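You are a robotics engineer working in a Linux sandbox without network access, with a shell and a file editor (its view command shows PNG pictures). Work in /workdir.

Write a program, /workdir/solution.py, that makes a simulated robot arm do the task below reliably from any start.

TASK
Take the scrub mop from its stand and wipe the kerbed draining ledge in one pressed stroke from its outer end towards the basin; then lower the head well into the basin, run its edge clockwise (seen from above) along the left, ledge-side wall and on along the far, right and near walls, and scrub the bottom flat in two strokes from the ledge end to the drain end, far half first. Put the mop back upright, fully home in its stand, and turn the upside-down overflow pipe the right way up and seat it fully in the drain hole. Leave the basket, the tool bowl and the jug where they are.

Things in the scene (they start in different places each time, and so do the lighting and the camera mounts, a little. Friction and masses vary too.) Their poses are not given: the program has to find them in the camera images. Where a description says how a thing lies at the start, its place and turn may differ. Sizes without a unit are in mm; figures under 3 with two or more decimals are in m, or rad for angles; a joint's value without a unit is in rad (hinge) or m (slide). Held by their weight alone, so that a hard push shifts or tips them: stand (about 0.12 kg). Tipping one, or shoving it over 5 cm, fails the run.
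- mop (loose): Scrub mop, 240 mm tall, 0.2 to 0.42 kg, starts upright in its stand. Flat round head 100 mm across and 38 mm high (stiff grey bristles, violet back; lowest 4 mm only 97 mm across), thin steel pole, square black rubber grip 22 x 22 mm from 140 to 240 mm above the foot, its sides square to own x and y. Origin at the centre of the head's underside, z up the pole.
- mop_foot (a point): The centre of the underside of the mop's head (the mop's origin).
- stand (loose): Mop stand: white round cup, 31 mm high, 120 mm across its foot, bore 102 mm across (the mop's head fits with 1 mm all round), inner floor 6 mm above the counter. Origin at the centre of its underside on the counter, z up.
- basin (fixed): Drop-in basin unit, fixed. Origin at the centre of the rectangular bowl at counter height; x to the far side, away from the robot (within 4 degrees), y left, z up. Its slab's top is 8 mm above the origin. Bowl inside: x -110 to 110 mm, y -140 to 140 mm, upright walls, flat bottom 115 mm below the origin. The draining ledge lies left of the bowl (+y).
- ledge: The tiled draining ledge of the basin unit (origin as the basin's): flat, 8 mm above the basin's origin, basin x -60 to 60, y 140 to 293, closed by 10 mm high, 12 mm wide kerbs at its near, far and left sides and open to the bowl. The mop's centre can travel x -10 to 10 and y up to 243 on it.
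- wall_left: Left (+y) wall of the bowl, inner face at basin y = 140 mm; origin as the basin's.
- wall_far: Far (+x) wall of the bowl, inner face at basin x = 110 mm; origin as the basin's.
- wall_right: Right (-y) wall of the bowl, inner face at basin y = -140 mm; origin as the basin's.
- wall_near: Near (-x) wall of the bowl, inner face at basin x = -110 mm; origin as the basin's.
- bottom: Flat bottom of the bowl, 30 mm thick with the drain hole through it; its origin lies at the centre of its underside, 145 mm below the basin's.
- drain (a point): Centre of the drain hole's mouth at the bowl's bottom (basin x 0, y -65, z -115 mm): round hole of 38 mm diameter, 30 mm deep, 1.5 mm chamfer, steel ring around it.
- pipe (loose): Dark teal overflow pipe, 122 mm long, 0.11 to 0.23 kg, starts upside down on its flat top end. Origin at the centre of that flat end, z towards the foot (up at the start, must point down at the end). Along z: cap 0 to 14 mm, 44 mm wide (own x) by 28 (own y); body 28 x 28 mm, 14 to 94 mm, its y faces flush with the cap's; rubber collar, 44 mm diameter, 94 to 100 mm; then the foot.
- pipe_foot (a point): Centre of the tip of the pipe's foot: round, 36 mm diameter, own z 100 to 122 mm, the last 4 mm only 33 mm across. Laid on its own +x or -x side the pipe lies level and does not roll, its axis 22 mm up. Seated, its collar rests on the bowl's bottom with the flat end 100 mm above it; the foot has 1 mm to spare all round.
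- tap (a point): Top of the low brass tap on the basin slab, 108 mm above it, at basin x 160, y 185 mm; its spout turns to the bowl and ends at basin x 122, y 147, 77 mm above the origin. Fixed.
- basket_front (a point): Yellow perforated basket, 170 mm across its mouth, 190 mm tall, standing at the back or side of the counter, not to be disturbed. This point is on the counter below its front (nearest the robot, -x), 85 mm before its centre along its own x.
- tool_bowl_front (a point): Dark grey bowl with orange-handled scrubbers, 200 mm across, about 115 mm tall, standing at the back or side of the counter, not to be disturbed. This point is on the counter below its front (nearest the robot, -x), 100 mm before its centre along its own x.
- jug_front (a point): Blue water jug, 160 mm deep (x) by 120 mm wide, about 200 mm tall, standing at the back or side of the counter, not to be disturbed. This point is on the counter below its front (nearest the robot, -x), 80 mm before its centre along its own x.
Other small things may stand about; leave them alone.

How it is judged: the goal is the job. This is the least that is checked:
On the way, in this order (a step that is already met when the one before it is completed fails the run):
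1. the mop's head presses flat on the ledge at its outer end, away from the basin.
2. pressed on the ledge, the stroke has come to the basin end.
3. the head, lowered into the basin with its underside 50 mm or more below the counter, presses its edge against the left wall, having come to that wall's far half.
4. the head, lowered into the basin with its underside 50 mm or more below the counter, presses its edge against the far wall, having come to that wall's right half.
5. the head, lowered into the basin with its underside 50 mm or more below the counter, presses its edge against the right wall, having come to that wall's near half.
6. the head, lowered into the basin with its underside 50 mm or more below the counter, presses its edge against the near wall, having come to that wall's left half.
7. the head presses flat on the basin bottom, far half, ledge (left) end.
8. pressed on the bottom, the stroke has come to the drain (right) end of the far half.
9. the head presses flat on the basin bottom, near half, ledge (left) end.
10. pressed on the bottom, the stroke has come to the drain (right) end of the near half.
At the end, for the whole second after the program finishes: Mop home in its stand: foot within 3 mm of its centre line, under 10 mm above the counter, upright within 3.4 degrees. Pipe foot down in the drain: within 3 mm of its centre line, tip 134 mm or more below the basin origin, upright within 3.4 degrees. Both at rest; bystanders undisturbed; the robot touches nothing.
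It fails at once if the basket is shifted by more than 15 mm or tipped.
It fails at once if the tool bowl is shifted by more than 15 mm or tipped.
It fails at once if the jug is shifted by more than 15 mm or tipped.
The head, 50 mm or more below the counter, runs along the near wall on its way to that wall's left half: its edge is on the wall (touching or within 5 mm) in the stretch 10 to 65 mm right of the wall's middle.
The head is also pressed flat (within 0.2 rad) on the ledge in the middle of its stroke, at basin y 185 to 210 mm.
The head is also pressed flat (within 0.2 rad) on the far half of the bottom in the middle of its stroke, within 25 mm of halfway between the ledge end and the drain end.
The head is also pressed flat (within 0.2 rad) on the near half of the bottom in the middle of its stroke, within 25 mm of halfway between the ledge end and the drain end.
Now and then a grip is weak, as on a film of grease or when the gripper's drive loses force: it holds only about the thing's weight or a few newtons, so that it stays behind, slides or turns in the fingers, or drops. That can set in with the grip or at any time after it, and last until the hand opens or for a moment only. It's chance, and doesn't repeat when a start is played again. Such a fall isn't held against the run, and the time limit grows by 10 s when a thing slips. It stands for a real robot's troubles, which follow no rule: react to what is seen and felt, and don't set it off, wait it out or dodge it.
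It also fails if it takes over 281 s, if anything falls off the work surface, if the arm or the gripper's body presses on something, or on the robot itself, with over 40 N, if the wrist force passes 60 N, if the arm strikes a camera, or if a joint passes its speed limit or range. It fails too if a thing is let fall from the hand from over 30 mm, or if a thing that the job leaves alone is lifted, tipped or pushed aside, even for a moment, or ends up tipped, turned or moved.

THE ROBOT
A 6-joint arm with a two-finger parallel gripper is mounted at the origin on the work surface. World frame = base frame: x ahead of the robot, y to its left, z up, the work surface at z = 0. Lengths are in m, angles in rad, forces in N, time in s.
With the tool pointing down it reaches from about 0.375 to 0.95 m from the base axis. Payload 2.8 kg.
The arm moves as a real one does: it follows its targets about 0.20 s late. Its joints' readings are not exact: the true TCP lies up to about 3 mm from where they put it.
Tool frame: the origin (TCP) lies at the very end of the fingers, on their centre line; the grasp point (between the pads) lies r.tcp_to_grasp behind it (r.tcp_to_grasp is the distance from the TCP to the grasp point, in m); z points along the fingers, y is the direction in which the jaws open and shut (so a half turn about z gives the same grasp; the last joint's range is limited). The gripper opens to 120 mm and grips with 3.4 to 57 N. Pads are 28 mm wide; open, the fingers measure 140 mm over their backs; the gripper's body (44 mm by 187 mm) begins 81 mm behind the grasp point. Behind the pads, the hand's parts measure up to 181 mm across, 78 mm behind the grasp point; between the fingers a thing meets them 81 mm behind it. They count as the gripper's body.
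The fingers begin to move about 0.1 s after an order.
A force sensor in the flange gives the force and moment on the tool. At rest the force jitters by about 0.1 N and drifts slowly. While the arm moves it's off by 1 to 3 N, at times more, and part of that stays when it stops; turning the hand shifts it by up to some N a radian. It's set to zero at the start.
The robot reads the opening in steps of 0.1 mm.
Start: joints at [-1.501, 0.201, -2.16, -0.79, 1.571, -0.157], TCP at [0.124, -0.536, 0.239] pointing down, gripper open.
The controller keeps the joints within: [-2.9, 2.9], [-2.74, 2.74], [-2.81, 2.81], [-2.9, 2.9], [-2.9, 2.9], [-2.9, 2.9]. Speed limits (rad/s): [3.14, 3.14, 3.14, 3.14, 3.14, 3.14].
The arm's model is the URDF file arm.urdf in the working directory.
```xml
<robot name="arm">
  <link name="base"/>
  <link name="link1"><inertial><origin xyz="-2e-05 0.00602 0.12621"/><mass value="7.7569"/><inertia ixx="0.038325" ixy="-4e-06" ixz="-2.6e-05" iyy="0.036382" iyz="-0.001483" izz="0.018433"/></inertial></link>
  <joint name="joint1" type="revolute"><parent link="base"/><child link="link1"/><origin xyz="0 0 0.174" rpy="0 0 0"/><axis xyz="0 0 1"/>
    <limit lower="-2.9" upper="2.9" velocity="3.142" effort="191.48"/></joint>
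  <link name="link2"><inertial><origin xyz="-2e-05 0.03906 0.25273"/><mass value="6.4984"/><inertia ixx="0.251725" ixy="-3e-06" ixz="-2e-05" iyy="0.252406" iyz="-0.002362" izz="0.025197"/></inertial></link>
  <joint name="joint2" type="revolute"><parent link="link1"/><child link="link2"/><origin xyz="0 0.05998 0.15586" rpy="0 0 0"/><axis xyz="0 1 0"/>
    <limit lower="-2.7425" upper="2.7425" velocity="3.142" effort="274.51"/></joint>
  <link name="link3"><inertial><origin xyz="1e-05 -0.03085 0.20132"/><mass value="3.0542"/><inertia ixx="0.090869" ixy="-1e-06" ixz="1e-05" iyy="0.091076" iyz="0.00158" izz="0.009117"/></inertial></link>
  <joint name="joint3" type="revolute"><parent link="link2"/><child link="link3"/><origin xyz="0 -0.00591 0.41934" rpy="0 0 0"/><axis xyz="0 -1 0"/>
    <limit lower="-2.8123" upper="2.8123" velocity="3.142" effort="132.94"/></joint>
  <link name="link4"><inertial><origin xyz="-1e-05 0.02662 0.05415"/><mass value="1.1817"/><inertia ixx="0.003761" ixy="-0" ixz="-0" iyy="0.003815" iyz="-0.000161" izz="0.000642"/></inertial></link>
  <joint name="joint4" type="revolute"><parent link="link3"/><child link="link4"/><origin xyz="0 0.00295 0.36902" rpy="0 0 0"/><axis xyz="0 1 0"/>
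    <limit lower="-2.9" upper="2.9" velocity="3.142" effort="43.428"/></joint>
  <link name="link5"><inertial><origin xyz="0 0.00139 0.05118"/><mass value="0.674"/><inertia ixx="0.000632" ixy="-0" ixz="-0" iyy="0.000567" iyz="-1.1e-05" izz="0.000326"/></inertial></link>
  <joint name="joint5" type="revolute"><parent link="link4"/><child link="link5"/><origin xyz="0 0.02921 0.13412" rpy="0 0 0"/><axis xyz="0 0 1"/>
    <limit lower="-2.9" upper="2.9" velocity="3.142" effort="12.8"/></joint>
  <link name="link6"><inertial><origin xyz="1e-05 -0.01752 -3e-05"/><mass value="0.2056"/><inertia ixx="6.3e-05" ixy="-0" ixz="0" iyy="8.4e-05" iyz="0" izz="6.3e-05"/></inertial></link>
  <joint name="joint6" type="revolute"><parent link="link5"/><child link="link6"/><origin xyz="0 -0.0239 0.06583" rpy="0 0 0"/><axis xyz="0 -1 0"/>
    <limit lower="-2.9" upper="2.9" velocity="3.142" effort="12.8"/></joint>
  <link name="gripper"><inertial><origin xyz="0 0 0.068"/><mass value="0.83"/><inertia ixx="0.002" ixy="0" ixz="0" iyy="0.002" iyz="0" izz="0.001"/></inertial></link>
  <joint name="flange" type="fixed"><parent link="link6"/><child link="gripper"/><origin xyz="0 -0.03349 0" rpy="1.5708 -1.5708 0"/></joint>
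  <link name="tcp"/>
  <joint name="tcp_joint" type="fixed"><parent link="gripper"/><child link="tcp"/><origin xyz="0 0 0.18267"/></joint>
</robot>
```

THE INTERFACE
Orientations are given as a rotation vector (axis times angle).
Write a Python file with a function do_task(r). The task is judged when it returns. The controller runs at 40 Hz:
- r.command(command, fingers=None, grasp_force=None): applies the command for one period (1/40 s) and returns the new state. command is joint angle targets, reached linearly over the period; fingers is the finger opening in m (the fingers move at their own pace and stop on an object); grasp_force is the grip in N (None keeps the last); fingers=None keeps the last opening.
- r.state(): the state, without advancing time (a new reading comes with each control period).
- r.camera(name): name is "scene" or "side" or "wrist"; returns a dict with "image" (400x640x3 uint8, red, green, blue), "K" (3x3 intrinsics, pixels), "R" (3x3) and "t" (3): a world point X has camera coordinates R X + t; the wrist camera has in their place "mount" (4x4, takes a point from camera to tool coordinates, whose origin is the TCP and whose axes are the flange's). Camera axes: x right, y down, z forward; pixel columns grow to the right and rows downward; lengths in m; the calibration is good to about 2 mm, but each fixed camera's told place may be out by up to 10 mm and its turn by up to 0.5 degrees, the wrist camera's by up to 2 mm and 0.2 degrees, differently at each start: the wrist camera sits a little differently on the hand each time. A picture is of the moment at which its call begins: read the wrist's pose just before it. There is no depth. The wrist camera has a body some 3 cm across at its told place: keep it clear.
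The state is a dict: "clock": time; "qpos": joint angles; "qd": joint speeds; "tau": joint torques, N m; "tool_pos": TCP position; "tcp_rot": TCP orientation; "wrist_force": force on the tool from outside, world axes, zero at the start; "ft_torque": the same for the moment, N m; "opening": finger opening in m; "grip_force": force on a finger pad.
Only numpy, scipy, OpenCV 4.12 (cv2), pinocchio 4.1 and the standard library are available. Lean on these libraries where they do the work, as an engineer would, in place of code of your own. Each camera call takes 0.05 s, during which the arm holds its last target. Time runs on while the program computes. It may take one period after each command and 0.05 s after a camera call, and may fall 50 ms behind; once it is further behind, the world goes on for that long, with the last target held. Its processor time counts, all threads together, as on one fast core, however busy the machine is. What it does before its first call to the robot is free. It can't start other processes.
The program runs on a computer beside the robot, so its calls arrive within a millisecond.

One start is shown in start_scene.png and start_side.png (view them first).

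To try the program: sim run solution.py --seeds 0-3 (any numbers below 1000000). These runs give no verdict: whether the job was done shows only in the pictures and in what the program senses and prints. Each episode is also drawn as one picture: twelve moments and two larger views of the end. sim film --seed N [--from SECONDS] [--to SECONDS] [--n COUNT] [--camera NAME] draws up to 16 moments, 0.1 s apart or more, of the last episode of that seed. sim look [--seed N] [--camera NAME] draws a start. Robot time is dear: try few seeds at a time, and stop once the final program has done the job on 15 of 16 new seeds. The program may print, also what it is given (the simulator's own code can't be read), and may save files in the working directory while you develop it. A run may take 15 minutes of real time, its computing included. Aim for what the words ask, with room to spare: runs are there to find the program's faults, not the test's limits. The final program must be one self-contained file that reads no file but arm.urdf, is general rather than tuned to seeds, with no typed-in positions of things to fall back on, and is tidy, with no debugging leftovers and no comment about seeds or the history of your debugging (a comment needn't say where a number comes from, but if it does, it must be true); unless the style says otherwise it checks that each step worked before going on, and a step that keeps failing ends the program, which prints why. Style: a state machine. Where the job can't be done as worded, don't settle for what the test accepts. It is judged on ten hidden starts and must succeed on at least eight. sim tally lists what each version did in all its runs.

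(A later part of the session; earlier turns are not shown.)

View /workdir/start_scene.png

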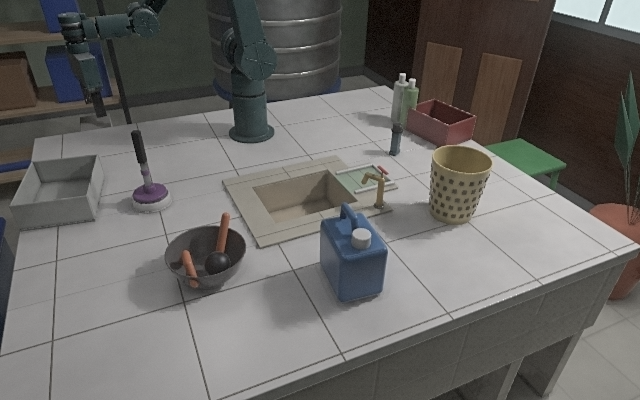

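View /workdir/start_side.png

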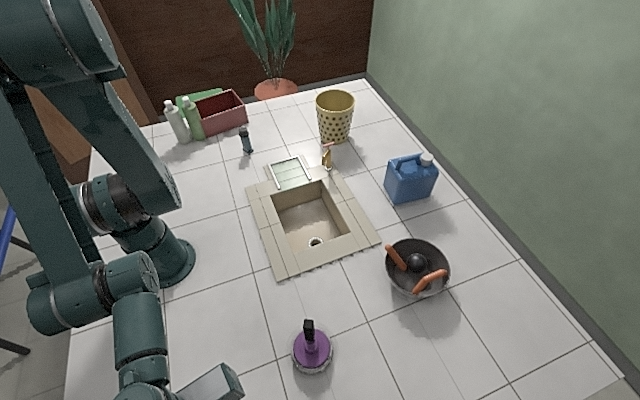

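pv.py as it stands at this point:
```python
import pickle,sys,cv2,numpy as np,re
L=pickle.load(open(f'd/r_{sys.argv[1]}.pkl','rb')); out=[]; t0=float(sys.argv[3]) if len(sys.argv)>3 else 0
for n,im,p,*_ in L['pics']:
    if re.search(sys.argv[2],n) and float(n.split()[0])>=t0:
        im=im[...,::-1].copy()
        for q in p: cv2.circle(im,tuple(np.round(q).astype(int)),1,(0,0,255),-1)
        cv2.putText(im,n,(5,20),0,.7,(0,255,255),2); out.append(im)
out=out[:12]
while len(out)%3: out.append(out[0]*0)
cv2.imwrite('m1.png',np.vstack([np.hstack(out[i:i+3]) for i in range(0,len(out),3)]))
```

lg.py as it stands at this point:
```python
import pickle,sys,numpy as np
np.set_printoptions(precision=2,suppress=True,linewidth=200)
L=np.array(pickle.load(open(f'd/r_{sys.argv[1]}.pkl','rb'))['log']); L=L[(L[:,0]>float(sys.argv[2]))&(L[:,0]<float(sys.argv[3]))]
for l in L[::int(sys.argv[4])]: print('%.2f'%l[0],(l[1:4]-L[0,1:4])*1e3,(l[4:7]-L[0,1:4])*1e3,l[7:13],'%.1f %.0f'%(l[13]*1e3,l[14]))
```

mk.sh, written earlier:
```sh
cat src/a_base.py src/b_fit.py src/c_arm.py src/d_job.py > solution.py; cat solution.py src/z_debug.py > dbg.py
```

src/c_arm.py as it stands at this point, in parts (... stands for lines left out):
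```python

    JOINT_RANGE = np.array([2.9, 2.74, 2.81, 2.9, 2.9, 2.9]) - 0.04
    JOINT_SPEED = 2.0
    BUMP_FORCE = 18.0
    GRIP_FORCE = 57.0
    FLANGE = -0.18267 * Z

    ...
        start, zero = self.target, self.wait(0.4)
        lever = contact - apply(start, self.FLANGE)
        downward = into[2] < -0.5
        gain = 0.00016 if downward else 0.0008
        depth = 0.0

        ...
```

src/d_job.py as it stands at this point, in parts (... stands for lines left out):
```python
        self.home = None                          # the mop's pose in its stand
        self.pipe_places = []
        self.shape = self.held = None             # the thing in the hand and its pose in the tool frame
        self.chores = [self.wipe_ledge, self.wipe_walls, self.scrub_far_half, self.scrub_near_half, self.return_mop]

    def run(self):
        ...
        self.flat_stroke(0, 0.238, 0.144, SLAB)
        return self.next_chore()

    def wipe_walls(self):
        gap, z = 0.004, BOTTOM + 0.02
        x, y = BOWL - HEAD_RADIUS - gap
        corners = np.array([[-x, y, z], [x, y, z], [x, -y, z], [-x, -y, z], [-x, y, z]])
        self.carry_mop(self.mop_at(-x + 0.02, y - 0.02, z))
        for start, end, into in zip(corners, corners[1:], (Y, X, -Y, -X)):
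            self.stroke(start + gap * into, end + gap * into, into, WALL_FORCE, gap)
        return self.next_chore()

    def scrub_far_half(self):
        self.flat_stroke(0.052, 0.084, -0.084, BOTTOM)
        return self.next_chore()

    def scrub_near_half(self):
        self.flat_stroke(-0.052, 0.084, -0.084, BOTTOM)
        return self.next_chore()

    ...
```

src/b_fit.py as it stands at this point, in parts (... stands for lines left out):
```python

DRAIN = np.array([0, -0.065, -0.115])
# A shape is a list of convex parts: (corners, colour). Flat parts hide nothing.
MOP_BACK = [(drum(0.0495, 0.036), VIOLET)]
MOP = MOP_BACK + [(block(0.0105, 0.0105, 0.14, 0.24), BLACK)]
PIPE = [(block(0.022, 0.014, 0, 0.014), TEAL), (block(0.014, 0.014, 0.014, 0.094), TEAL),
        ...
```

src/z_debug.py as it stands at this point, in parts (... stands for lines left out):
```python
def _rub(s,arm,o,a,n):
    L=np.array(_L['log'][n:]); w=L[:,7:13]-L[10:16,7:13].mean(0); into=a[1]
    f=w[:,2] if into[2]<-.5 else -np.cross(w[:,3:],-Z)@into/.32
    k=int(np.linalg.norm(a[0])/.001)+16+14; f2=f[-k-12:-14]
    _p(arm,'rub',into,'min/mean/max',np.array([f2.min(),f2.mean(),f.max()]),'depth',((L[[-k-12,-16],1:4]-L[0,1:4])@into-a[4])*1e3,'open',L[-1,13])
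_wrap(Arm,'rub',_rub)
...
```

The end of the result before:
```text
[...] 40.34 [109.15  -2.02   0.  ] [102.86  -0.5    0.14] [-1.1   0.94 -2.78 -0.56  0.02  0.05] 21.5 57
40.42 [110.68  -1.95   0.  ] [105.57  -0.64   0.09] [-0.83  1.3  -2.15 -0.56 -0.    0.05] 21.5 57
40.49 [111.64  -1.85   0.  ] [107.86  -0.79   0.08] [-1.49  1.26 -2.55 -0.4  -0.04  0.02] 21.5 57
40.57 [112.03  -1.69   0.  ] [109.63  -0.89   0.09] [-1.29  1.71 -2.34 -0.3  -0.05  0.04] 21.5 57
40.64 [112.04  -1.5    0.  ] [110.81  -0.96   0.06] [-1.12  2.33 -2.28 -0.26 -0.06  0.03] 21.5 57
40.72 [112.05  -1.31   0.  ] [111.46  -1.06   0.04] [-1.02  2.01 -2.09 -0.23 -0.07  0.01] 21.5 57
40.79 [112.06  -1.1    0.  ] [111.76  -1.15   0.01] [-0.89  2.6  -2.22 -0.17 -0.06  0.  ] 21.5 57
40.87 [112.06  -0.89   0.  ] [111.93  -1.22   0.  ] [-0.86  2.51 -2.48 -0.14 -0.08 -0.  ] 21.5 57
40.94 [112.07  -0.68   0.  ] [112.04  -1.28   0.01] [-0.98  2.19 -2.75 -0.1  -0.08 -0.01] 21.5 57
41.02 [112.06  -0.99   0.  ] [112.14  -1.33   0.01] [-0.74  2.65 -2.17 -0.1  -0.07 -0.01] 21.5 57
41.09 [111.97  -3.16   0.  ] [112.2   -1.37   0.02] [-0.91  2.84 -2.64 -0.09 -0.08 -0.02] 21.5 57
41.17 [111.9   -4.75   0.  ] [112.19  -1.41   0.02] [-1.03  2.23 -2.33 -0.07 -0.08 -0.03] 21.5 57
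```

```bash
cd /workdir; python3 - <<'E'
s=open('src/c_arm.py').read()
i=s.index("        gain = 0.00016");j=s.index("    def open(")
s=s[:i]+'''        gain, speed = (0.00016, 0.04) if downward else (0.001, 0.028)
        depth = 0.0

        def press(share, closing_speed=0.0):
            nonlocal depth
            wrench = self.wrench - zero
            # A sideways force shows more exactly in its moment about the flange than in the force reading.
            felt = -into @ (wrench[:3] if downward else np.cross(wrench[3:], lever) / (lever @ lever))
            rate = gain * (force - felt)
            depth += DT * (closing_speed if closing_speed and felt < 0.2 * force else rate)
            if depth > gap + 0.012:
                raise Setback("it gives way when pressed")
            if np.linalg.norm(wrench[:3]) > 35 or np.linalg.norm(wrench[3:]) > 4:
                raise Setback("it caught on something")
            self.step(shifted(start, share * stroke + (depth + self.LAG * rate) * into))
            return felt

        while press(0, closing_speed=0.004) < 0.75 * force:
            pass
        count = int(np.linalg.norm(stroke) / speed / DT) + 28
        pace = np.minimum(np.minimum(np.arange(count), np.arange(count)[::-1]), 28)
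        felt = np.array([press(share) for share in np.r_[np.zeros(8), np.cumsum(pace) / pace.sum(), np.ones(10)]])
        self.move(shifted(start, stroke))
        if np.mean(felt > 0.25 * force) < 0.85:
            raise Setback("the pressure did not last through the stroke")

'''+s[j:]
s=s.replace("    BUMP_FORCE =","    LAG = 0.2\n    BUMP_FORCE =")
open('src/c_arm.py','w').write(s)
s=open('src/d_job.py').read()
i=s.index("    def wipe_walls");j=s.index("    def scrub_far")
s=s[:i]+'''    def wipe_walls(self):
        gap, depth = 0.004, (BOTTOM + 0.02) * Z
        reach = np.r_[BOWL - HEAD_RADIUS - gap, 0]

        def ends(wall):
            clockwise = np.cross(wall, Z)
            return [reach * (wall + sign * clockwise) + gap * wall + depth for sign in (-1, 1)]

        self.carry_mop(self.mop_at(*ends(self.walls[0])[0] * [0.65, 0.75, 1]))
        while self.walls:
            self.stroke(*ends(self.walls[0]), self.walls[0], WALL_FORCE, gap)
            self.walls.pop(0)
        return self.next_chore()

'''+s[j:]
s=s.replace("10.0, 4.0","10.0, 3.3").replace("        self.chores = [","        self.walls = [Y, X, -Y, -X]               # still to wipe: left, far, right, near\n        self.chores = [")
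open('src/d_job.py','w').write(s)
E
sed -i 's/drum(0.0495, 0.036)/drum(0.0487, 0.036)/' src/b_fit.py
sed -i 's|k=int(np.linalg.norm(a\[0\])/.001)+16+14|k=int(np.linalg.norm(a[0])/(.001 if into[2]<-.5 else .0007))+46|' src/z_debug.py
sh mk.sh; sim run dbg.py --seeds 2; cat d/r_55619.txt
```

```text
seed 2: stopped at 239.47 s: the force at the wrist passed 60 N (239.47 s, 1.84 s of it while the program computed)
  peaks (forces smoothed over 0.04 s; joint_speed as a share of its limit): {'wrist_N': 60.03, 'joint_speed': 0.93}
  printed:
    tag 55619
    114.9 s, bring_pipe_to_ledge: the grip went weak
    140.1 s, lay_pipe_down: the grip went weak
    185.9 s, seat_pipe: it does not go into the hole
    206.3 s, find_pipe: the pipe is nowhere to be seen
seed 2 drawn, picture: /workdir/pics/film_22_2.png
1 run
   0.1 == done survey peakF 0.0 
   4.6    loc:measure_basin s=0.89 [515.7  33.2  -0. ] d [-13.2  -9.2  -0. ] rot [0.  0.  0.5]
   4.6    measure_basin s=0.90 [515.6  33.6  -0.8] d [-0.1  0.3 -0.8] rot [0. 0. 0.]
   6.7    loc:measure_basin s=0.80 [515.9  30.6   0. ] d [-13.  -11.7   0. ] rot [0.  0.  0.6]
   6.7    measure_basin s=0.82 [515.9  30.8  -0.8] d [-0.1  0.2 -0.8] rot [ 0. -0. -0.]
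   8.7    loc:measure_basin s=0.75 [518.4  31.1   0. ] d [-10.5 -11.3   0. ] rot [0.  0.  0.5]
   8.7    measure_basin s=0.78 [518.5  31.1  -0.8] d [ 0.1 -0.  -0.8] rot [0.  0.  0.1]
   8.7 == done measure_basin peakF 5.2 [ 1.2 -1.5  0. ]
  13.4    loc:find_mop s=0.88 [ 414.9 -306.4    6. ] d [-7.2  0.7  0. ] rot [ 0.   0.  37.5]
  13.4    find_mop s=0.90 [ 414.4 -306.4    5.1] d [-0.4  0.  -0.9] rot [0.  0.1 0.4]
  13.4 == done find_mop peakF 6.1 
  16.2    grasp_mop s=0.84 [ 414.8 -307.1    6. ] d [-0.  -0.6  0. ] rot [ 0. -0.  0.]
  17.2 grip 0.021735 56.98988109529125 [-0.4 -0.5 -1.1 -0.  -0.  -0. ]
  18.1    check_mop_held s=0.87 [ 414.3 -305.5   19.9] d [ 0.3  0.5 -0. ] rot [ 0.2 -0.1 -0. ]
  18.1 == done grasp_mop peakF 3.6 
  24.7    check_mop_held s=0.87 [527.7 266.3  24.8] d [-0.1  0.1 -0. ] rot [0. 0. 0.]
  31.8 rub [ 0.  0. -1.] min/mean/max [ 8.  13.1 18.1] depth [ 0.9 -1. ] open 0.021735
  31.9 == done wipe_ledge peakF 16.9 
  34.8    check_mop_held s=0.86 [484.2 101.1 -94.3] d [-0.1  0.1 -0. ] rot [ 0.  0. -0.]
  43.1 rub [0. 1. 0.] min/mean/max [0.9 3.5 6.9] depth [1.8 0.5] open 0.021735
  53.4 rub [ 1. -0.  0.] min/mean/max [1.2 3.2 4.5] depth [3.2 3.8] open 0.021735
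  61.4 rub [-0. -1.  0.] min/mean/max [2.6 3.6 4.9] depth [2.3 0.7] open 0.021735
  71.3 rub [-1.  0.  0.] min/mean/max [2.4 3.2 4.2] depth [0.3 0.9] open 0.021735
  71.3 == done wipe_walls peakF 8.0 
  72.7    check_mop_held s=0.86 [567.4 110.5 -99.3] d [ 1.2 -0.3  0. ] rot [-0.1 -0.4  0. ]
  81.5 rub [ 0.  0. -1.] min/mean/max [ 2.  12.9 19.9] depth [ 1.1 -1.5] open 0.021735
  81.5 == done scrub_far_half peakF 18.9 
  84.0    check_mop_held s=0.85 [473.1 114.  -98.9] d [-0.9  0.3 -0. ] rot [ 0.1  0.3 -0. ]
  92.8 rub [ 0.  0. -1.] min/mean/max [ 4.4  9.1 10.8] depth [1.1 1.7] open 0.021735
  92.8 == done scrub_near_half peakF 10.2 
  97.0    check_mop_held s=0.88 [ 414.7 -306.    45. ] d [-0.2  0.1 -0. ] rot [ 0.   0.1 -0. ]
 103.6 lower [-2.4  1.3  9.7  0.6  0.5  0. ] [ 415.7 -307.2  163. ]
 103.6 inserted [ 1.6 -1.9 -0. ]
 105.0 == done return_mop peakF 8.6 
 105.5    loc:check_mop s=0.91 [ 415.9 -306.8    6. ] d [ 1.3 -0.3 -0. ] rot [0.  0.  6.6]
 105.5    check_mop s=0.92 [ 415.6 -306.9    6.5] d [-0.3 -0.1  0.5] rot [ 0.1  0.3 -0.7]
 105.5 == done check_mop peakF 2.0 
 110.8    loc:first_sight_of_pipe s=0.88 [566.6 427.   -0. ] d [-9.4  1.  -0. ] rot [  0.    0.  134.3]
 110.8 == done find_pipe peakF 4.2 
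 112.6    grasp_pipe s=0.83 [567.1 427.5  -0. ] d [0.5 0.5 0. ] rot [ 0.  -0.  -2.1]
 114.9 grip 0.04324 16.77056908607483 [ 0.6 -1.2  0.9 -0.1 -0.   0. ]
 116.3 lower None [566.8 427.   81.7]
 117.5 == done set_pipe_down peakF 3.9 
 118.3    loc:find_pipe s=0.90 [563.  426.6  -6.4] d [-1.4 -1.2  0. ] rot [ 0.  -0.  -0.8]
 118.3 == done find_pipe peakF 3.4 
 119.8    grasp_pipe s=0.88 [563.1 426.5  -6.4] d [ 0.  -0.1  0. ] rot [ 0.  -0.   0.5]
 122.1 grip 0.042550000000000004 56.99969485402107 [-1.4 -0.2  2.2 -0.1  0.1  0. ]
 123.0    check_pipe_held s=0.84 [563.7 426.3  14.3] d [1.7 0.4 3.9] rot [ 0.  -0.1 -0.3]
 125.0    check_pipe_held s=0.84 [514.8 253.2  30.1] d [ 0.2 -0.1 -0.1] rot [-0.1 -0.2  0.2]
 128.7 lower [-1.8 -0.9  9.1 -0.4  0.6 -0. ] [514.1 253.5  86.6]
 129.9 == done bring_pipe_to_ledge peakF 7.6 
 130.7    loc:find_pipe s=0.86 [516.3 251.9   8. ] d [ 1.8 -0.7  0. ] rot [0.  0.  2.3]
 130.7 == done find_pipe peakF 2.2 
 137.8    grasp_pipe s=0.77 [516.3 252.8   8. ] d [-0.   0.9  0. ] rot [ 0.  -0.  -4.3]
 140.1 grip 0.027945 16.56390130519867 [ 0.2 -0.5  1.1  0.2 -0.   0. ]
 141.6 lower [-1.5 -2.7  7.7  0.6  0.2  0.2] [517.3 262.4  47.3]
 142.8 == done set_pipe_down peakF 12.6 
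 143.7    loc:find_pipe s=0.74 [516.5 258.5   5.8] d [0.9 2.8 0. ] rot [ 0.  -0.  -1.8]
 143.7 == done find_pipe peakF 4.4 
 146.2    grasp_pipe s=0.80 [516.4 258.2   5.8] d [-0.1 -0.3  0. ] rot [ 0.  -0.   0.9]
 148.5 grip 0.027715 56.98850333690643 [-1.  -1.   1.7  0.1 -0.   0. ]
 149.4    check_pipe_held s=0.86 [515.7 256.1  24.5] d [-0.8 -2.   1.2] rot [-0.   0.1 -0.2]
 151.7    check_pipe_held s=0.86 [509.9 191.4  62.5] d [-0.9 -0.   2.6] rot [-1.5  0.3 -0.5]
 155.2 lower [-3.3 -0.9  8.7 -1.   0.7 -0.3] [515.3 229.3  16.6]
 156.4 == done lay_pipe_down peakF 9.7 
 157.3    loc:find_pipe s=0.81 [511.8 192.   30. ] d [-0.   0.4  0. ] rot [ 0.  -0.  -0.1]
 157.3 == done find_pipe peakF 5.4 
 160.4    grasp_pipe s=0.66 [513.4 193.4  30. ] d [1.6 1.4 0. ] rot [ 0.   0.  -0.3]
 162.8 grip 0.02783 56.95023000240326 [ 0.  -1.1  1.2  0.1 -0.1 -0. ]
 163.6    check_pipe_held s=0.90 [514.1 197.2  42.7] d [ 0.6  3.7 -5. ] rot [ 0.2 -1.2  0.3]
 167.1    check_pipe_held s=0.74 [515.1 -34.   23.8] d [ 0.5 -1.1  0.4] rot [0.6 0.3 1.1]
 167.1    seat_pipe s=0.67 [516.8  30.5  -2.5] d [-0.2 -1.8 -2.5] rot [ 0. -0.  0.]
 170.7 lower [-3.1  1.1 10.9 -1.1  0.8 -0.4] [514.8 -33.8 -43.2]
 173.0 lower [-7.1  3.1 14.  -1.   1.6 -0.9] [515.8 -34.2 -43.4]
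 175.4 lower [-2.   2.   8.  -0.6  0.3 -0.2] [515.8 -34.2 -43.6]
 177.7 lower [-4.9  3.8 11.1 -0.5  1.  -0.7] [515.7 -34.4 -43.8]
 180.0 lower [-2.7  1.9  6.4 -0.7  0.4 -0.4] [515.4 -34.9 -44.2]
 182.4 lower [-3.4  4.2 10.5 -0.6  0.6 -0.4] [515.2 -34.5 -44.3]
 185.4 lower [-2.9  3.8  9.7 -1.   0.5 -0.4] [514.7 -34.2 -45. ]
 187.3 lower None [514.5 -33.8 -45. ]
 188.5 == done set_pipe_down peakF 58.0 
 189.4    loc:find_pipe s=0.46 [505.  -26.9 -17.3] d [-3.4  2.2  0. ] rot [ -0.   0. -15.]
 193.0    loc:hunt_for_pipe s=0.56 [ 489.8   -3.5 -115. ] d [-1.4  0.5  0. ] rot [ 0.   0.  81.3]
 196.8    loc:hunt_for_pipe s=0.26 [514.3 -27.1   7. ] d [ 24.5 -23.6 122. ] rot [-179.1   17.6    0. ]
 196.8    hunt_for_pipe s=0.39 [509.6 -22.7  -8.8] d [ -4.6   4.5 -15.8] rot [-4.1 -1.9  0.9]
 199.1    loc:hunt_for_pipe s=0.49 [ 487.3  -12.8 -115. ] d [-2.3 -0.1 -0. ] rot [ 0.  0. 81.]
 203.2    loc:hunt_for_pipe s=0.21 [ 427.8   25.8 -101. ] d [-59.4  38.6  14. ] rot [77.  43.3 47.1]
 203.2    hunt_for_pipe s=0.21 [ 426.7   23.8 -111.1] d [ -1.2  -2.  -10.1] rot [-5.  -1.9  0.7]
 206.9    loc:find_pipe s=0.00 [503.8 -38.6 -17.3] d [ -1.2 -11.7   0. ] rot [-0.   0.  -0.8]
 208.9    loc:hunt_for_pipe s=0.53 [513.2 -27.1   7. ] d [ 21.9 -24.8 122. ] rot [ -3.3 180.    0. ]
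 212.8    loc:hunt_for_pipe s=0.24 [ 512.9  -25.1 -115. ] d [-0.2  2.1  0. ] rot [ 0.   0.  71.3]
 212.8    hunt_for_pipe s=0.32 [ 517.3  -28.3 -127.4] d [  4.3  -3.2 -12.4] rot [-6.  -5.3  7.7]
 214.9    loc:hunt_for_pipe s=0.49 [ 487.5  -12.8 -115. ] d [-2.2  0.1  0. ] rot [ 0.   0.  81.6]
 219.1    loc:hunt_for_pipe s=0.26 [508.5 -12.2   7. ] d [ 21.1   0.6 122. ] rot [-118.8  135.2    0. ]
 219.1    hunt_for_pipe s=0.83 [503.3  -4.1 -14. ] d [ -5.3   8.1 -21. ] rot [-15.1  -5.    2.1]
 219.1 == done find_pipe peakF 6.9 
 222.2    grasp_pipe s=0.80 [502.8  -4.1 -14. ] d [-0.5  0.   0. ] rot [-0.  -0.  -0.2]
 224.5 grip 0.02783 56.675237752497196 [ 1.1 -1.7  1.3 -0.4 -0.3 -0.1]
 225.3    check_pipe_held s=0.86 [503.5  -6.7  -1.1] d [ 0.6 -2.8 -4.8] rot [ 0.9 -0.2 -0.1]
 226.8    check_pipe_held s=0.92 [512.7 -30.9  22.6] d [0.2 0.2 0.4] rot [-0.9 -0.6  0.5]
 226.8    seat_pipe s=0.78 [517.4  32.2  -1.7] d [ 0.4 -0.1 -1.7] rot [ 0. -0.  0.]
 230.8 lower [-3.1 -0.1 12.2  0.6  0.7  0.2] [516.5 -29.5 -19.2]
 233.0 lower [-8.8 -0.4 18.4  0.9  2.3  0.5] [516.6 -30.  -19.4]
 235.2 lower [-6.8 -0.6 16.3  0.8  1.8  0.4] [517.  -30.7 -19.6]
 237.5 lower [-4.6 -1.2 13.5  0.4  1.1  0.2] [517.5 -31.5 -19.9]
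```

View /workdir/pics/film_22_2.png

```bash
cd /workdir; python3 pv.py 55619 'held|seat|grasp_pipe|find_pipe' 145; python3 lg.py 55619 168.2 173.2 4; echo;  python3 lg.py 55619 186.8 188.8 3; echo; python3 lg.py 55619 237 240 3; sim film --seed 2 --from 158 --to 190 --n 12 --camera side
```

View /workdir/m1.png

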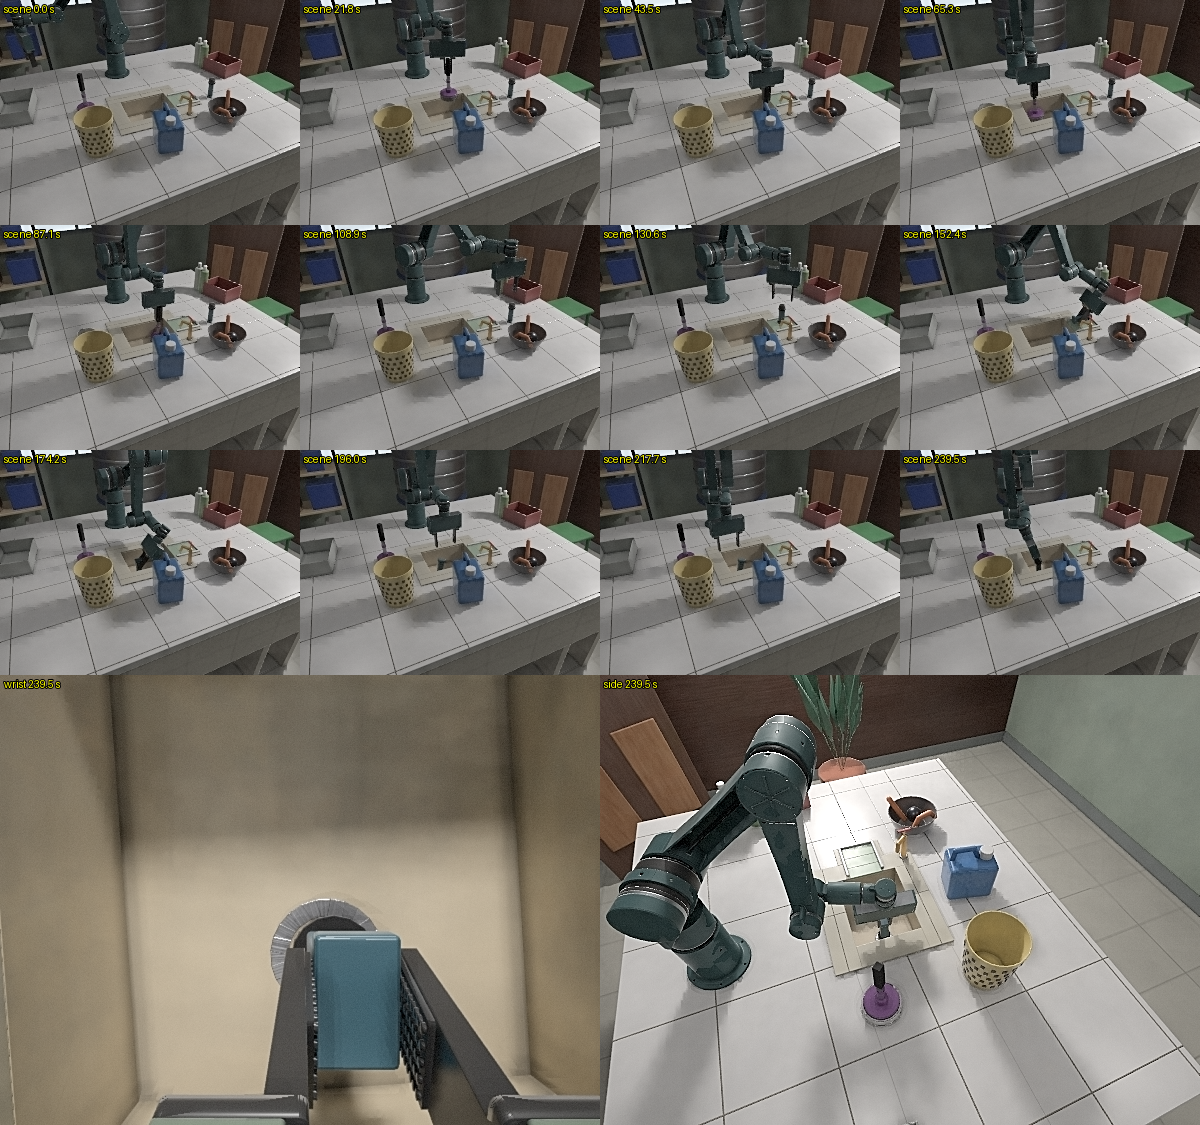

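```text
168.21 [0. 0. 0.] [-0.01  0.    0.98] [-3.36  2.64 -2.34  0.77 -0.07  0.07] 27.8 57
168.31 [ 0.   0.  -0.6] [-0.04  0.    0.44] [-3.3   2.17 -2.92  0.76 -0.06  0.05] 27.8 57
168.41 [ 0.   0.  -1.2] [-0.04  0.   -0.14] [-3.37  2.73 -2.64  0.76 -0.07  0.04] 27.8 57
168.51 [ 0.   0.  -1.8] [-0.02  0.   -0.73] [-3.87  2.24 -2.63  0.77 -0.07  0.05] 27.8 57
168.61 [ 0.   0.  -2.4] [-0.02  0.01 -1.32] [-3.77  2.19 -2.65  0.77 -0.08  0.04] 27.8 57
168.71 [ 0.  0. -3.] [-0.01  0.01 -1.91] [-3.24  2.67 -2.81  0.78 -0.07  0.05] 27.8 57
168.81 [ 0.   0.  -3.6] [-0.    0.01 -2.5 ] [-3.54  2.26 -2.89  0.78 -0.08  0.05] 27.8 57
168.91 [ 0.   0.  -4.2] [ 0.    0.01 -3.1 ] [-3.32  2.38 -2.56  0.8  -0.06  0.04] 27.8 57
169.01 [ 0.   0.  -4.8] [ 0.    0.01 -3.7 ] [-3.04  2.36 -2.43  0.78 -0.07  0.06] 27.8 57
169.11 [ 0.   0.  -5.4] [ 0.01  0.01 -4.29] [-3.25  2.5  -2.15  0.77 -0.07  0.05] 27.8 57
169.21 [ 0.  0. -6.] [ 0.    0.01 -4.89] [-3.11  2.75 -2.75  0.78 -0.06  0.06] 27.8 57
169.31 [ 0.   0.  -6.6] [ 0.04 -0.04 -5.43] [-3.62  2.34 -2.36  0.71 -0.03  0.04] 27.8 57
169.41 [ 0.   0.  -7.2] [ 0.34 -0.19 -5.61] [-4.02  3.32 -0.38  0.51  0.07  0.01] 27.8 57
169.51 [ 0.    0.   -7.64] [ 0.46 -0.26 -6.05] [-3.2   1.77 -3.05  0.46 -0.15  0.09] 27.8 57
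169.61 [ 0.    0.   -8.23] [-0.2  -0.42 -7.16] [-3.63  1.24 -2.53  0.37 -0.04  0.06] 27.8 57
169.71 [ 0.    0.   -8.83] [-0.24 -0.47 -7.76] [-3.57  1.17 -3.    0.41 -0.    0.03] 27.8 57
169.81 [ 0.    0.   -9.43] [-0.06 -0.48 -8.15] [-3.38  1.21 -2.71  0.41 -0.01  0.03] 27.8 57
169.91 [  0.     0.   -10.03] [ 0.02 -0.48 -8.66] [-2.88  1.15 -2.69  0.36 -0.03  0.04] 27.8 57
170.01 [  0.     0.   -10.63] [ 0.06 -0.48 -9.22] [-3.09  1.32 -2.89  0.36 -0.02  0.06] 27.8 57
170.11 [  0.    0.  -11.2] [ 0.29 -0.56 -9.37] [-4.12  1.61  0.87  0.14  0.29 -0.08] 27.8 57
170.21 [  0.     0.   -11.48] [ 0.71 -0.65 -9.45] [-4.7   2.85  3.76  0.    0.44 -0.17] 27.8 57
170.31 [ -0.     0.   -11.57] [ 0.94 -0.76 -9.52] [-5.91  3.38  7.03 -0.19  0.68 -0.28] 27.8 57
170.41 [ -0.     0.   -11.57] [ 1.06 -0.84 -9.56] [-6.32  3.71  7.8  -0.27  0.75 -0.31] 27.8 57
170.51 [ -0.     0.   -11.57] [ 1.07 -0.85 -9.58] [-6.24  3.59  8.05 -0.31  0.83 -0.37] 27.8 57
170.61 [ -0.     0.   -11.57] [ 1.12 -0.87 -9.58] [-6.42  3.49  7.63 -0.31  0.76 -0.34] 27.8 57
170.71 [ -0.     0.   -11.57] [ 1.13 -0.87 -9.58] [-6.46  3.69  7.68 -0.33  0.76 -0.31] 27.8 57
170.81 [ -0.     0.   -10.38] [ 1.13 -0.88 -9.59] [-6.76  3.3   7.99 -0.35  0.77 -0.33] 27.8 57
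170.91 [-0.    0.   -8.61] [ 1.13 -0.88 -9.59] [-6.39  3.49  8.1  -0.31  0.77 -0.32] 27.8 57
171.01 [ 0.1   0.05 -8.57] [ 1.13 -0.88 -9.59] [-6.63  3.54  8.04 -0.33  0.77 -0.33] 27.8 57
171.11 [ 1.05  0.55 -8.57] [ 1.13 -0.88 -9.59] [-6.3   3.42  8.22 -0.33  0.77 -0.33] 27.8 57
171.21 [ 1.32  0.7  -8.57] [ 1.11 -0.73 -9.55] [-6.12  2.72  7.22 -0.46  0.68 -0.28] 27.8 57
171.31 [ 1.32  0.7  -8.57] [ 1.09 -0.64 -9.53] [-6.36  1.58  6.68 -0.55  0.67 -0.28] 27.8 57
171.41 [ 1.32  0.7  -8.57] [ 1.08 -0.61 -9.52] [-5.92  1.51  6.73 -0.59  0.68 -0.28] 27.8 57
171.51 [ 1.32  0.7  -8.57] [ 1.08 -0.6  -9.52] [-6.27  1.61  6.52 -0.6   0.67 -0.27] 27.8 57
171.61 [ 1.32  0.7  -8.57] [ 1.08 -0.59 -9.51] [-6.15  1.7   6.23 -0.6   0.66 -0.28] 27.8 57
171.71 [ 1.32  0.7  -8.72] [ 1.08 -0.6  -9.52] [-5.71  1.5   6.75 -0.61  0.59 -0.23] 27.8 57
171.81 [ 1.32  0.7  -9.32] [ 1.08 -0.6  -9.52] [-5.63  2.04  7.14 -0.63  0.59 -0.24] 27.8 57
171.91 [ 1.32  0.7  -9.92] [ 1.07 -0.6  -9.52] [-5.8   2.16  7.08 -0.62  0.59 -0.23] 27.8 57
172.01 [  1.32   0.7  -10.52] [ 1.17 -0.61 -9.53] [-6.91  1.51  7.76 -0.69  0.96 -0.43] 27.8 57
172.11 [  1.32   0.7  -11.12] [ 1.26 -0.63 -9.54] [-8.18  1.98  8.13 -0.71  1.14 -0.53] 27.8 57
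172.21 [  1.3    0.7  -11.72] [ 1.5  -0.69 -9.55] [-7.64  1.37  7.   -0.74  1.07 -0.5 ] 27.8 57
172.31 [  1.27   0.7  -12.32] [ 1.63 -0.71 -9.55] [-8.75  1.21  7.02 -0.81  1.26 -0.61] 27.8 57
172.41 [  1.22   0.7  -12.92] [ 1.78 -0.76 -9.55] [-9.26  1.26  7.04 -0.85  1.43 -0.68] 27.8 57
172.51 [  1.13   0.7  -13.44] [ 1.93 -0.92 -9.63] [-10.88   2.07  12.35  -1.16   1.76  -0.88] 27.7 57
172.61 [  0.99   0.7  -13.6 ] [ 2.02 -1.06 -9.71] [-12.21   3.79  17.08  -1.42   2.05  -1.03] 27.7 57
172.71 [  0.99   0.7  -13.6 ] [ 2.06 -1.14 -9.77] [-13.14   4.09  19.04  -1.56   2.17  -1.13] 27.7 57
172.81 [  0.99   0.7  -13.6 ] [ 2.09 -1.18 -9.79] [-12.84   4.6   20.32  -1.61   2.22  -1.15] 27.7 57
172.91 [  0.99   0.7  -13.6 ] [ 2.09 -1.19 -9.8 ] [-13.09   4.6   20.52  -1.62   2.24  -1.16] 27.7 57
173.01 [  0.99   0.7  -13.6 ] [ 2.08 -1.19 -9.8 ] [-13.23   4.92  20.6   -1.64   2.25  -1.16] 27.7 57
173.11 [  0.99   0.7  -12.97] [ 2.09 -1.19 -9.8 ] [-13.01   4.77  20.29  -1.63   2.25  -1.15] 27.7 57

186.82 [0. 0. 0.] [ 6.43 -7.56 10.55] [-20.33   3.66  45.73  -6.24   3.2   -2.25] 27.7 57
186.89 [ 0.   0.  -0.6] [ 6.43 -7.56 10.55] [-20.01   3.51  45.94  -6.23   3.21  -2.26] 27.7 57
186.97 [ 0.   0.  -1.2] [ 6.42 -7.56 10.54] [-20.04   3.22  45.72  -6.25   3.2   -2.25] 27.7 57
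187.04 [ 0.   0.  -1.8] [ 6.43 -7.56 10.55] [-20.19   3.49  46.17  -6.24   3.21  -2.24] 27.7 57
187.12 [ 0.   0.  -2.4] [ 6.42 -7.56 10.54] [-20.18   2.76  46.1   -6.25   3.22  -2.25] 27.7 57
187.19 [ 0.  0. -3.] [ 6.43 -7.56 10.55] [-19.9    3.25  45.95  -6.26   3.21  -2.25] 27.7 57
187.27 [ 0.   0.  -3.6] [ 6.42 -7.56 10.54] [-19.95   3.21  45.85  -6.25   3.2   -2.27] 27.7 57
187.34 [ 0.  0. -4.] [ 6.43 -7.56 10.55] [-20.14   3.71  45.86  -6.25   3.2   -2.26] 27.7 57
187.42 [ 0.   0.  -3.9] [ 6.42 -7.59 10.54] [-20.78   4.77  48.64  -6.35   3.32  -2.35] 27.7 57
187.49 [ 0.   0.  -3.6] [ 6.47 -7.62 10.53] [-22.07   6.44  52.35  -6.49   3.75  -2.63] 27.7 57
187.57 [ 0.   0.  -3.5] [ 6.5  -7.42 10.36] [-21.36   8.2   50.82  -6.31   3.66  -2.34] 27.7 57
187.64 [ 0.   0.  -3.5] [ 6.31 -7.43 10.08] [-19.76   5.89  47.3   -6.34   3.43  -2.3 ] 27.7 57
187.72 [ 0.   0.  -3.5] [ 3.63  1.09 -1.09] [-0.42  0.76  0.27  0.37 -0.11  0.08] 33.9 1
187.79 [ 0.   0.  -3.5] [ 2.49  1.   -2.35] [-1.75  2.53 -0.12  0.45 -0.12  0.13] 46.2 0
187.87 [ 0.   0.  -3.5] [ 2.26  1.19 -2.56] [-3.24  3.76 -1.31  0.58  0.    0.03] 49.2 0
187.94 [ 0.05  0.72 -2.61] [ 1.84  0.86 -2.85] [-3.38  2.46 -0.38  0.43 -0.02  0.05] 49.8 0
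188.02 [0.31 4.66 2.32] [ 1.66  0.92 -3.03] [-3.    3.51 -1.34  0.51 -0.02  0.05] 50.0 0
188.09 [ 0.83 12.54 12.15] [ 0.27  1.21 -4.25] [-2.97  2.53 -0.86  0.46 -0.06  0.08] 50.0 0
188.17 [ 1.54 23.12 25.35] [-0.41  4.37 -2.12] [-3.19  2.1  -2.89  0.56 -0.04  0.04] 50.0 0
188.24 [ 2.27 34.12 39.07] [ 1.28 10.43  6.83] [-2.48  1.9  -1.54  0.5  -0.06  0.07] 50.0 0
188.32 [ 2.86 43.11 50.29] [ 2.36 18.88 18.17] [-4.18  3.46 -1.3   0.51 -0.04  0.05] 50.0 0
188.39 [ 3.21 48.4  56.89] [ 4.11 28.52 31.06] [-2.79  2.36 -1.49  0.52 -0.06  0.08] 50.0 0
188.47 [ 3.32 49.96 58.83] [ 5.59 37.49 42.68] [-3.35  2.65  0.57  0.49 -0.04  0.06] 50.0 0
188.54 [ 3.32 49.99 58.87] [ 6.47 43.87 51.08] [-3.17  2.61 -0.27  0.49 -0.04  0.05] 50.0 0
188.62 [ 3.32 49.99 58.87] [ 6.27 47.35 55.31] [-3.58  2.83 -1.26  0.51 -0.06  0.05] 52.1 0
188.69 [ 3.32 49.99 58.87] [ 4.84 48.68 56.68] [-4.01  2.3  -1.12  0.49 -0.02  0.05] 67.7 0
188.77 [ 3.32 49.99 58.87] [ 3.87 49.13 57.25] [-3.79  2.72 -1.28  0.51 -0.04  0.04] 88.0 0

237.02 [0. 0. 0.] [4.21 2.2  5.96] [-19.66   5.01  41.96   3.11   4.04   1.03] 27.8 57
237.09 [-0.02  0.   -0.1 ] [4.37 2.1  5.9 ] [-19.92   4.64  43.03   3.07   3.94   1.03] 27.8 57
237.17 [-0.02  0.   -0.1 ] [4.43 2.11 5.87] [-21.73   5.09  47.58   3.27   4.54   1.14] 27.7 57
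237.24 [-0.02  0.   -0.1 ] [4.44 2.1  5.85] [-22.23   4.86  49.23   3.38   4.75   1.19] 27.7 57
237.32 [-0.02  0.   -0.1 ] [4.45 2.1  5.85] [-22.88   4.69  50.     3.4    4.83   1.22] 27.7 57
237.39 [-0.02  0.   -0.1 ] [4.61 1.98 5.82] [-20.65   4.38  47.11   3.19   4.29   1.09] 27.7 57
237.47 [-0.02  0.   -0.1 ] [4.62 1.99 5.81] [-21.16   4.76  47.54   3.18   4.33   1.09] 27.7 57
237.54 [-0.02  0.   -0.06] [4.62 1.98 5.81] [-20.99   4.59  47.75   3.2    4.33   1.1 ] 27.7 57
237.62 [-0.02  0.    1.09] [4.62 1.98 5.81] [-21.15   4.74  47.44   3.21   4.34   1.1 ] 27.7 57
237.69 [-0.02  0.    2.67] [4.63 1.99 5.81] [-20.8    4.67  47.6    3.2    4.33   1.08] 27.7 57
237.77 [-0.02  0.    2.9 ] [4.62 1.98 5.81] [-21.11   4.56  47.75   3.18   4.34   1.09] 27.7 57
237.84 [-0.18 -0.27  2.9 ] [4.62 1.98 5.81] [-21.07   4.47  47.87   3.18   4.32   1.1 ] 27.7 57
237.92 [-0.6  -1.03  2.9 ] [4.63 1.98 5.81] [-20.94   4.41  47.6    3.2    4.32   1.08] 27.7 57
237.99 [-0.76 -1.31  2.9 ] [4.59 1.84 5.8 ] [-20.87   5.39  47.39   3.36   4.27   1.1 ] 27.7 57
238.07 [-0.76 -1.31  2.9 ] [4.55 1.67 5.79] [-20.99   6.17  46.5    3.49   4.24   1.11] 27.7 57
238.14 [-0.76 -1.31  2.9 ] [4.52 1.56 5.78] [-20.81   6.01  45.94   3.58   4.26   1.13] 27.7 57
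238.22 [-0.76 -1.31  2.9 ] [4.51 1.51 5.77] [-20.79   6.56  46.02   3.61   4.22   1.12] 27.7 57
238.29 [-0.76 -1.31  2.9 ] [4.51 1.49 5.77] [-20.32   6.5   45.81   3.63   4.23   1.11] 27.7 57
238.37 [-0.76 -1.31  2.9 ] [4.5  1.48 5.77] [-20.71   6.84  45.79   3.65   4.24   1.14] 27.7 57
238.44 [-0.76 -1.31  2.9 ] [4.5  1.48 5.77] [-20.73   6.41  45.65   3.66   4.23   1.12] 27.7 57
238.52 [-0.76 -1.31  2.75] [4.5  1.48 5.77] [-20.44   6.14  45.54   3.66   4.21   1.12] 27.7 57
238.59 [-0.76 -1.31  2.3 ] [4.5  1.48 5.77] [-20.63   6.58  45.9    3.64   4.23   1.13] 27.7 57
238.67 [-0.76 -1.31  1.85] [4.5  1.47 5.77] [-20.74   6.37  45.52   3.68   4.23   1.13] 27.7 57
238.74 [-0.76 -1.31  1.4 ] [4.5  1.48 5.77] [-20.56   6.36  45.82   3.65   4.25   1.11] 27.7 57
238.82 [-0.76 -1.31  0.95] [4.5  1.47 5.77] [-20.65   6.37  46.04   3.65   4.23   1.13] 27.7 57
238.89 [-0.76 -1.31  0.5 ] [4.5  1.48 5.77] [-20.64   6.53  45.86   3.64   4.22   1.14] 27.7 57
238.97 [-0.76 -1.31  0.05] [4.5  1.48 5.77] [-20.63   6.75  45.8    3.65   4.23   1.13] 27.7 57
239.04 [-0.76 -1.31 -0.4 ] [4.5  1.48 5.77] [-20.67   6.5   46.02   3.65   4.25   1.12] 27.7 57
239.12 [-0.76 -1.31 -0.85] [4.5  1.48 5.77] [-20.76   6.3   46.05   3.66   4.21   1.13] 27.7 57
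239.19 [-0.76 -1.31 -1.3 ] [4.52 1.42 5.77] [-21.39   5.88  46.93   3.65   4.31   1.13] 27.7 57
239.27 [-0.76 -1.31 -1.68] [4.55 1.41 5.73] [-24.4    6.26  53.39   3.95   5.09   1.31] 27.7 57
239.34 [-0.8  -1.31 -1.78] [4.74 1.19 5.67] [-24.63   5.66  56.16   3.95   5.14   1.34] 27.7 57
239.42 [-0.8  -1.31 -1.78] [5.04 1.01 5.61] [-25.26   5.43  58.6    3.9    5.41   1.36] 27.8 57
picture: /workdir/pics/part_0_2.png
```

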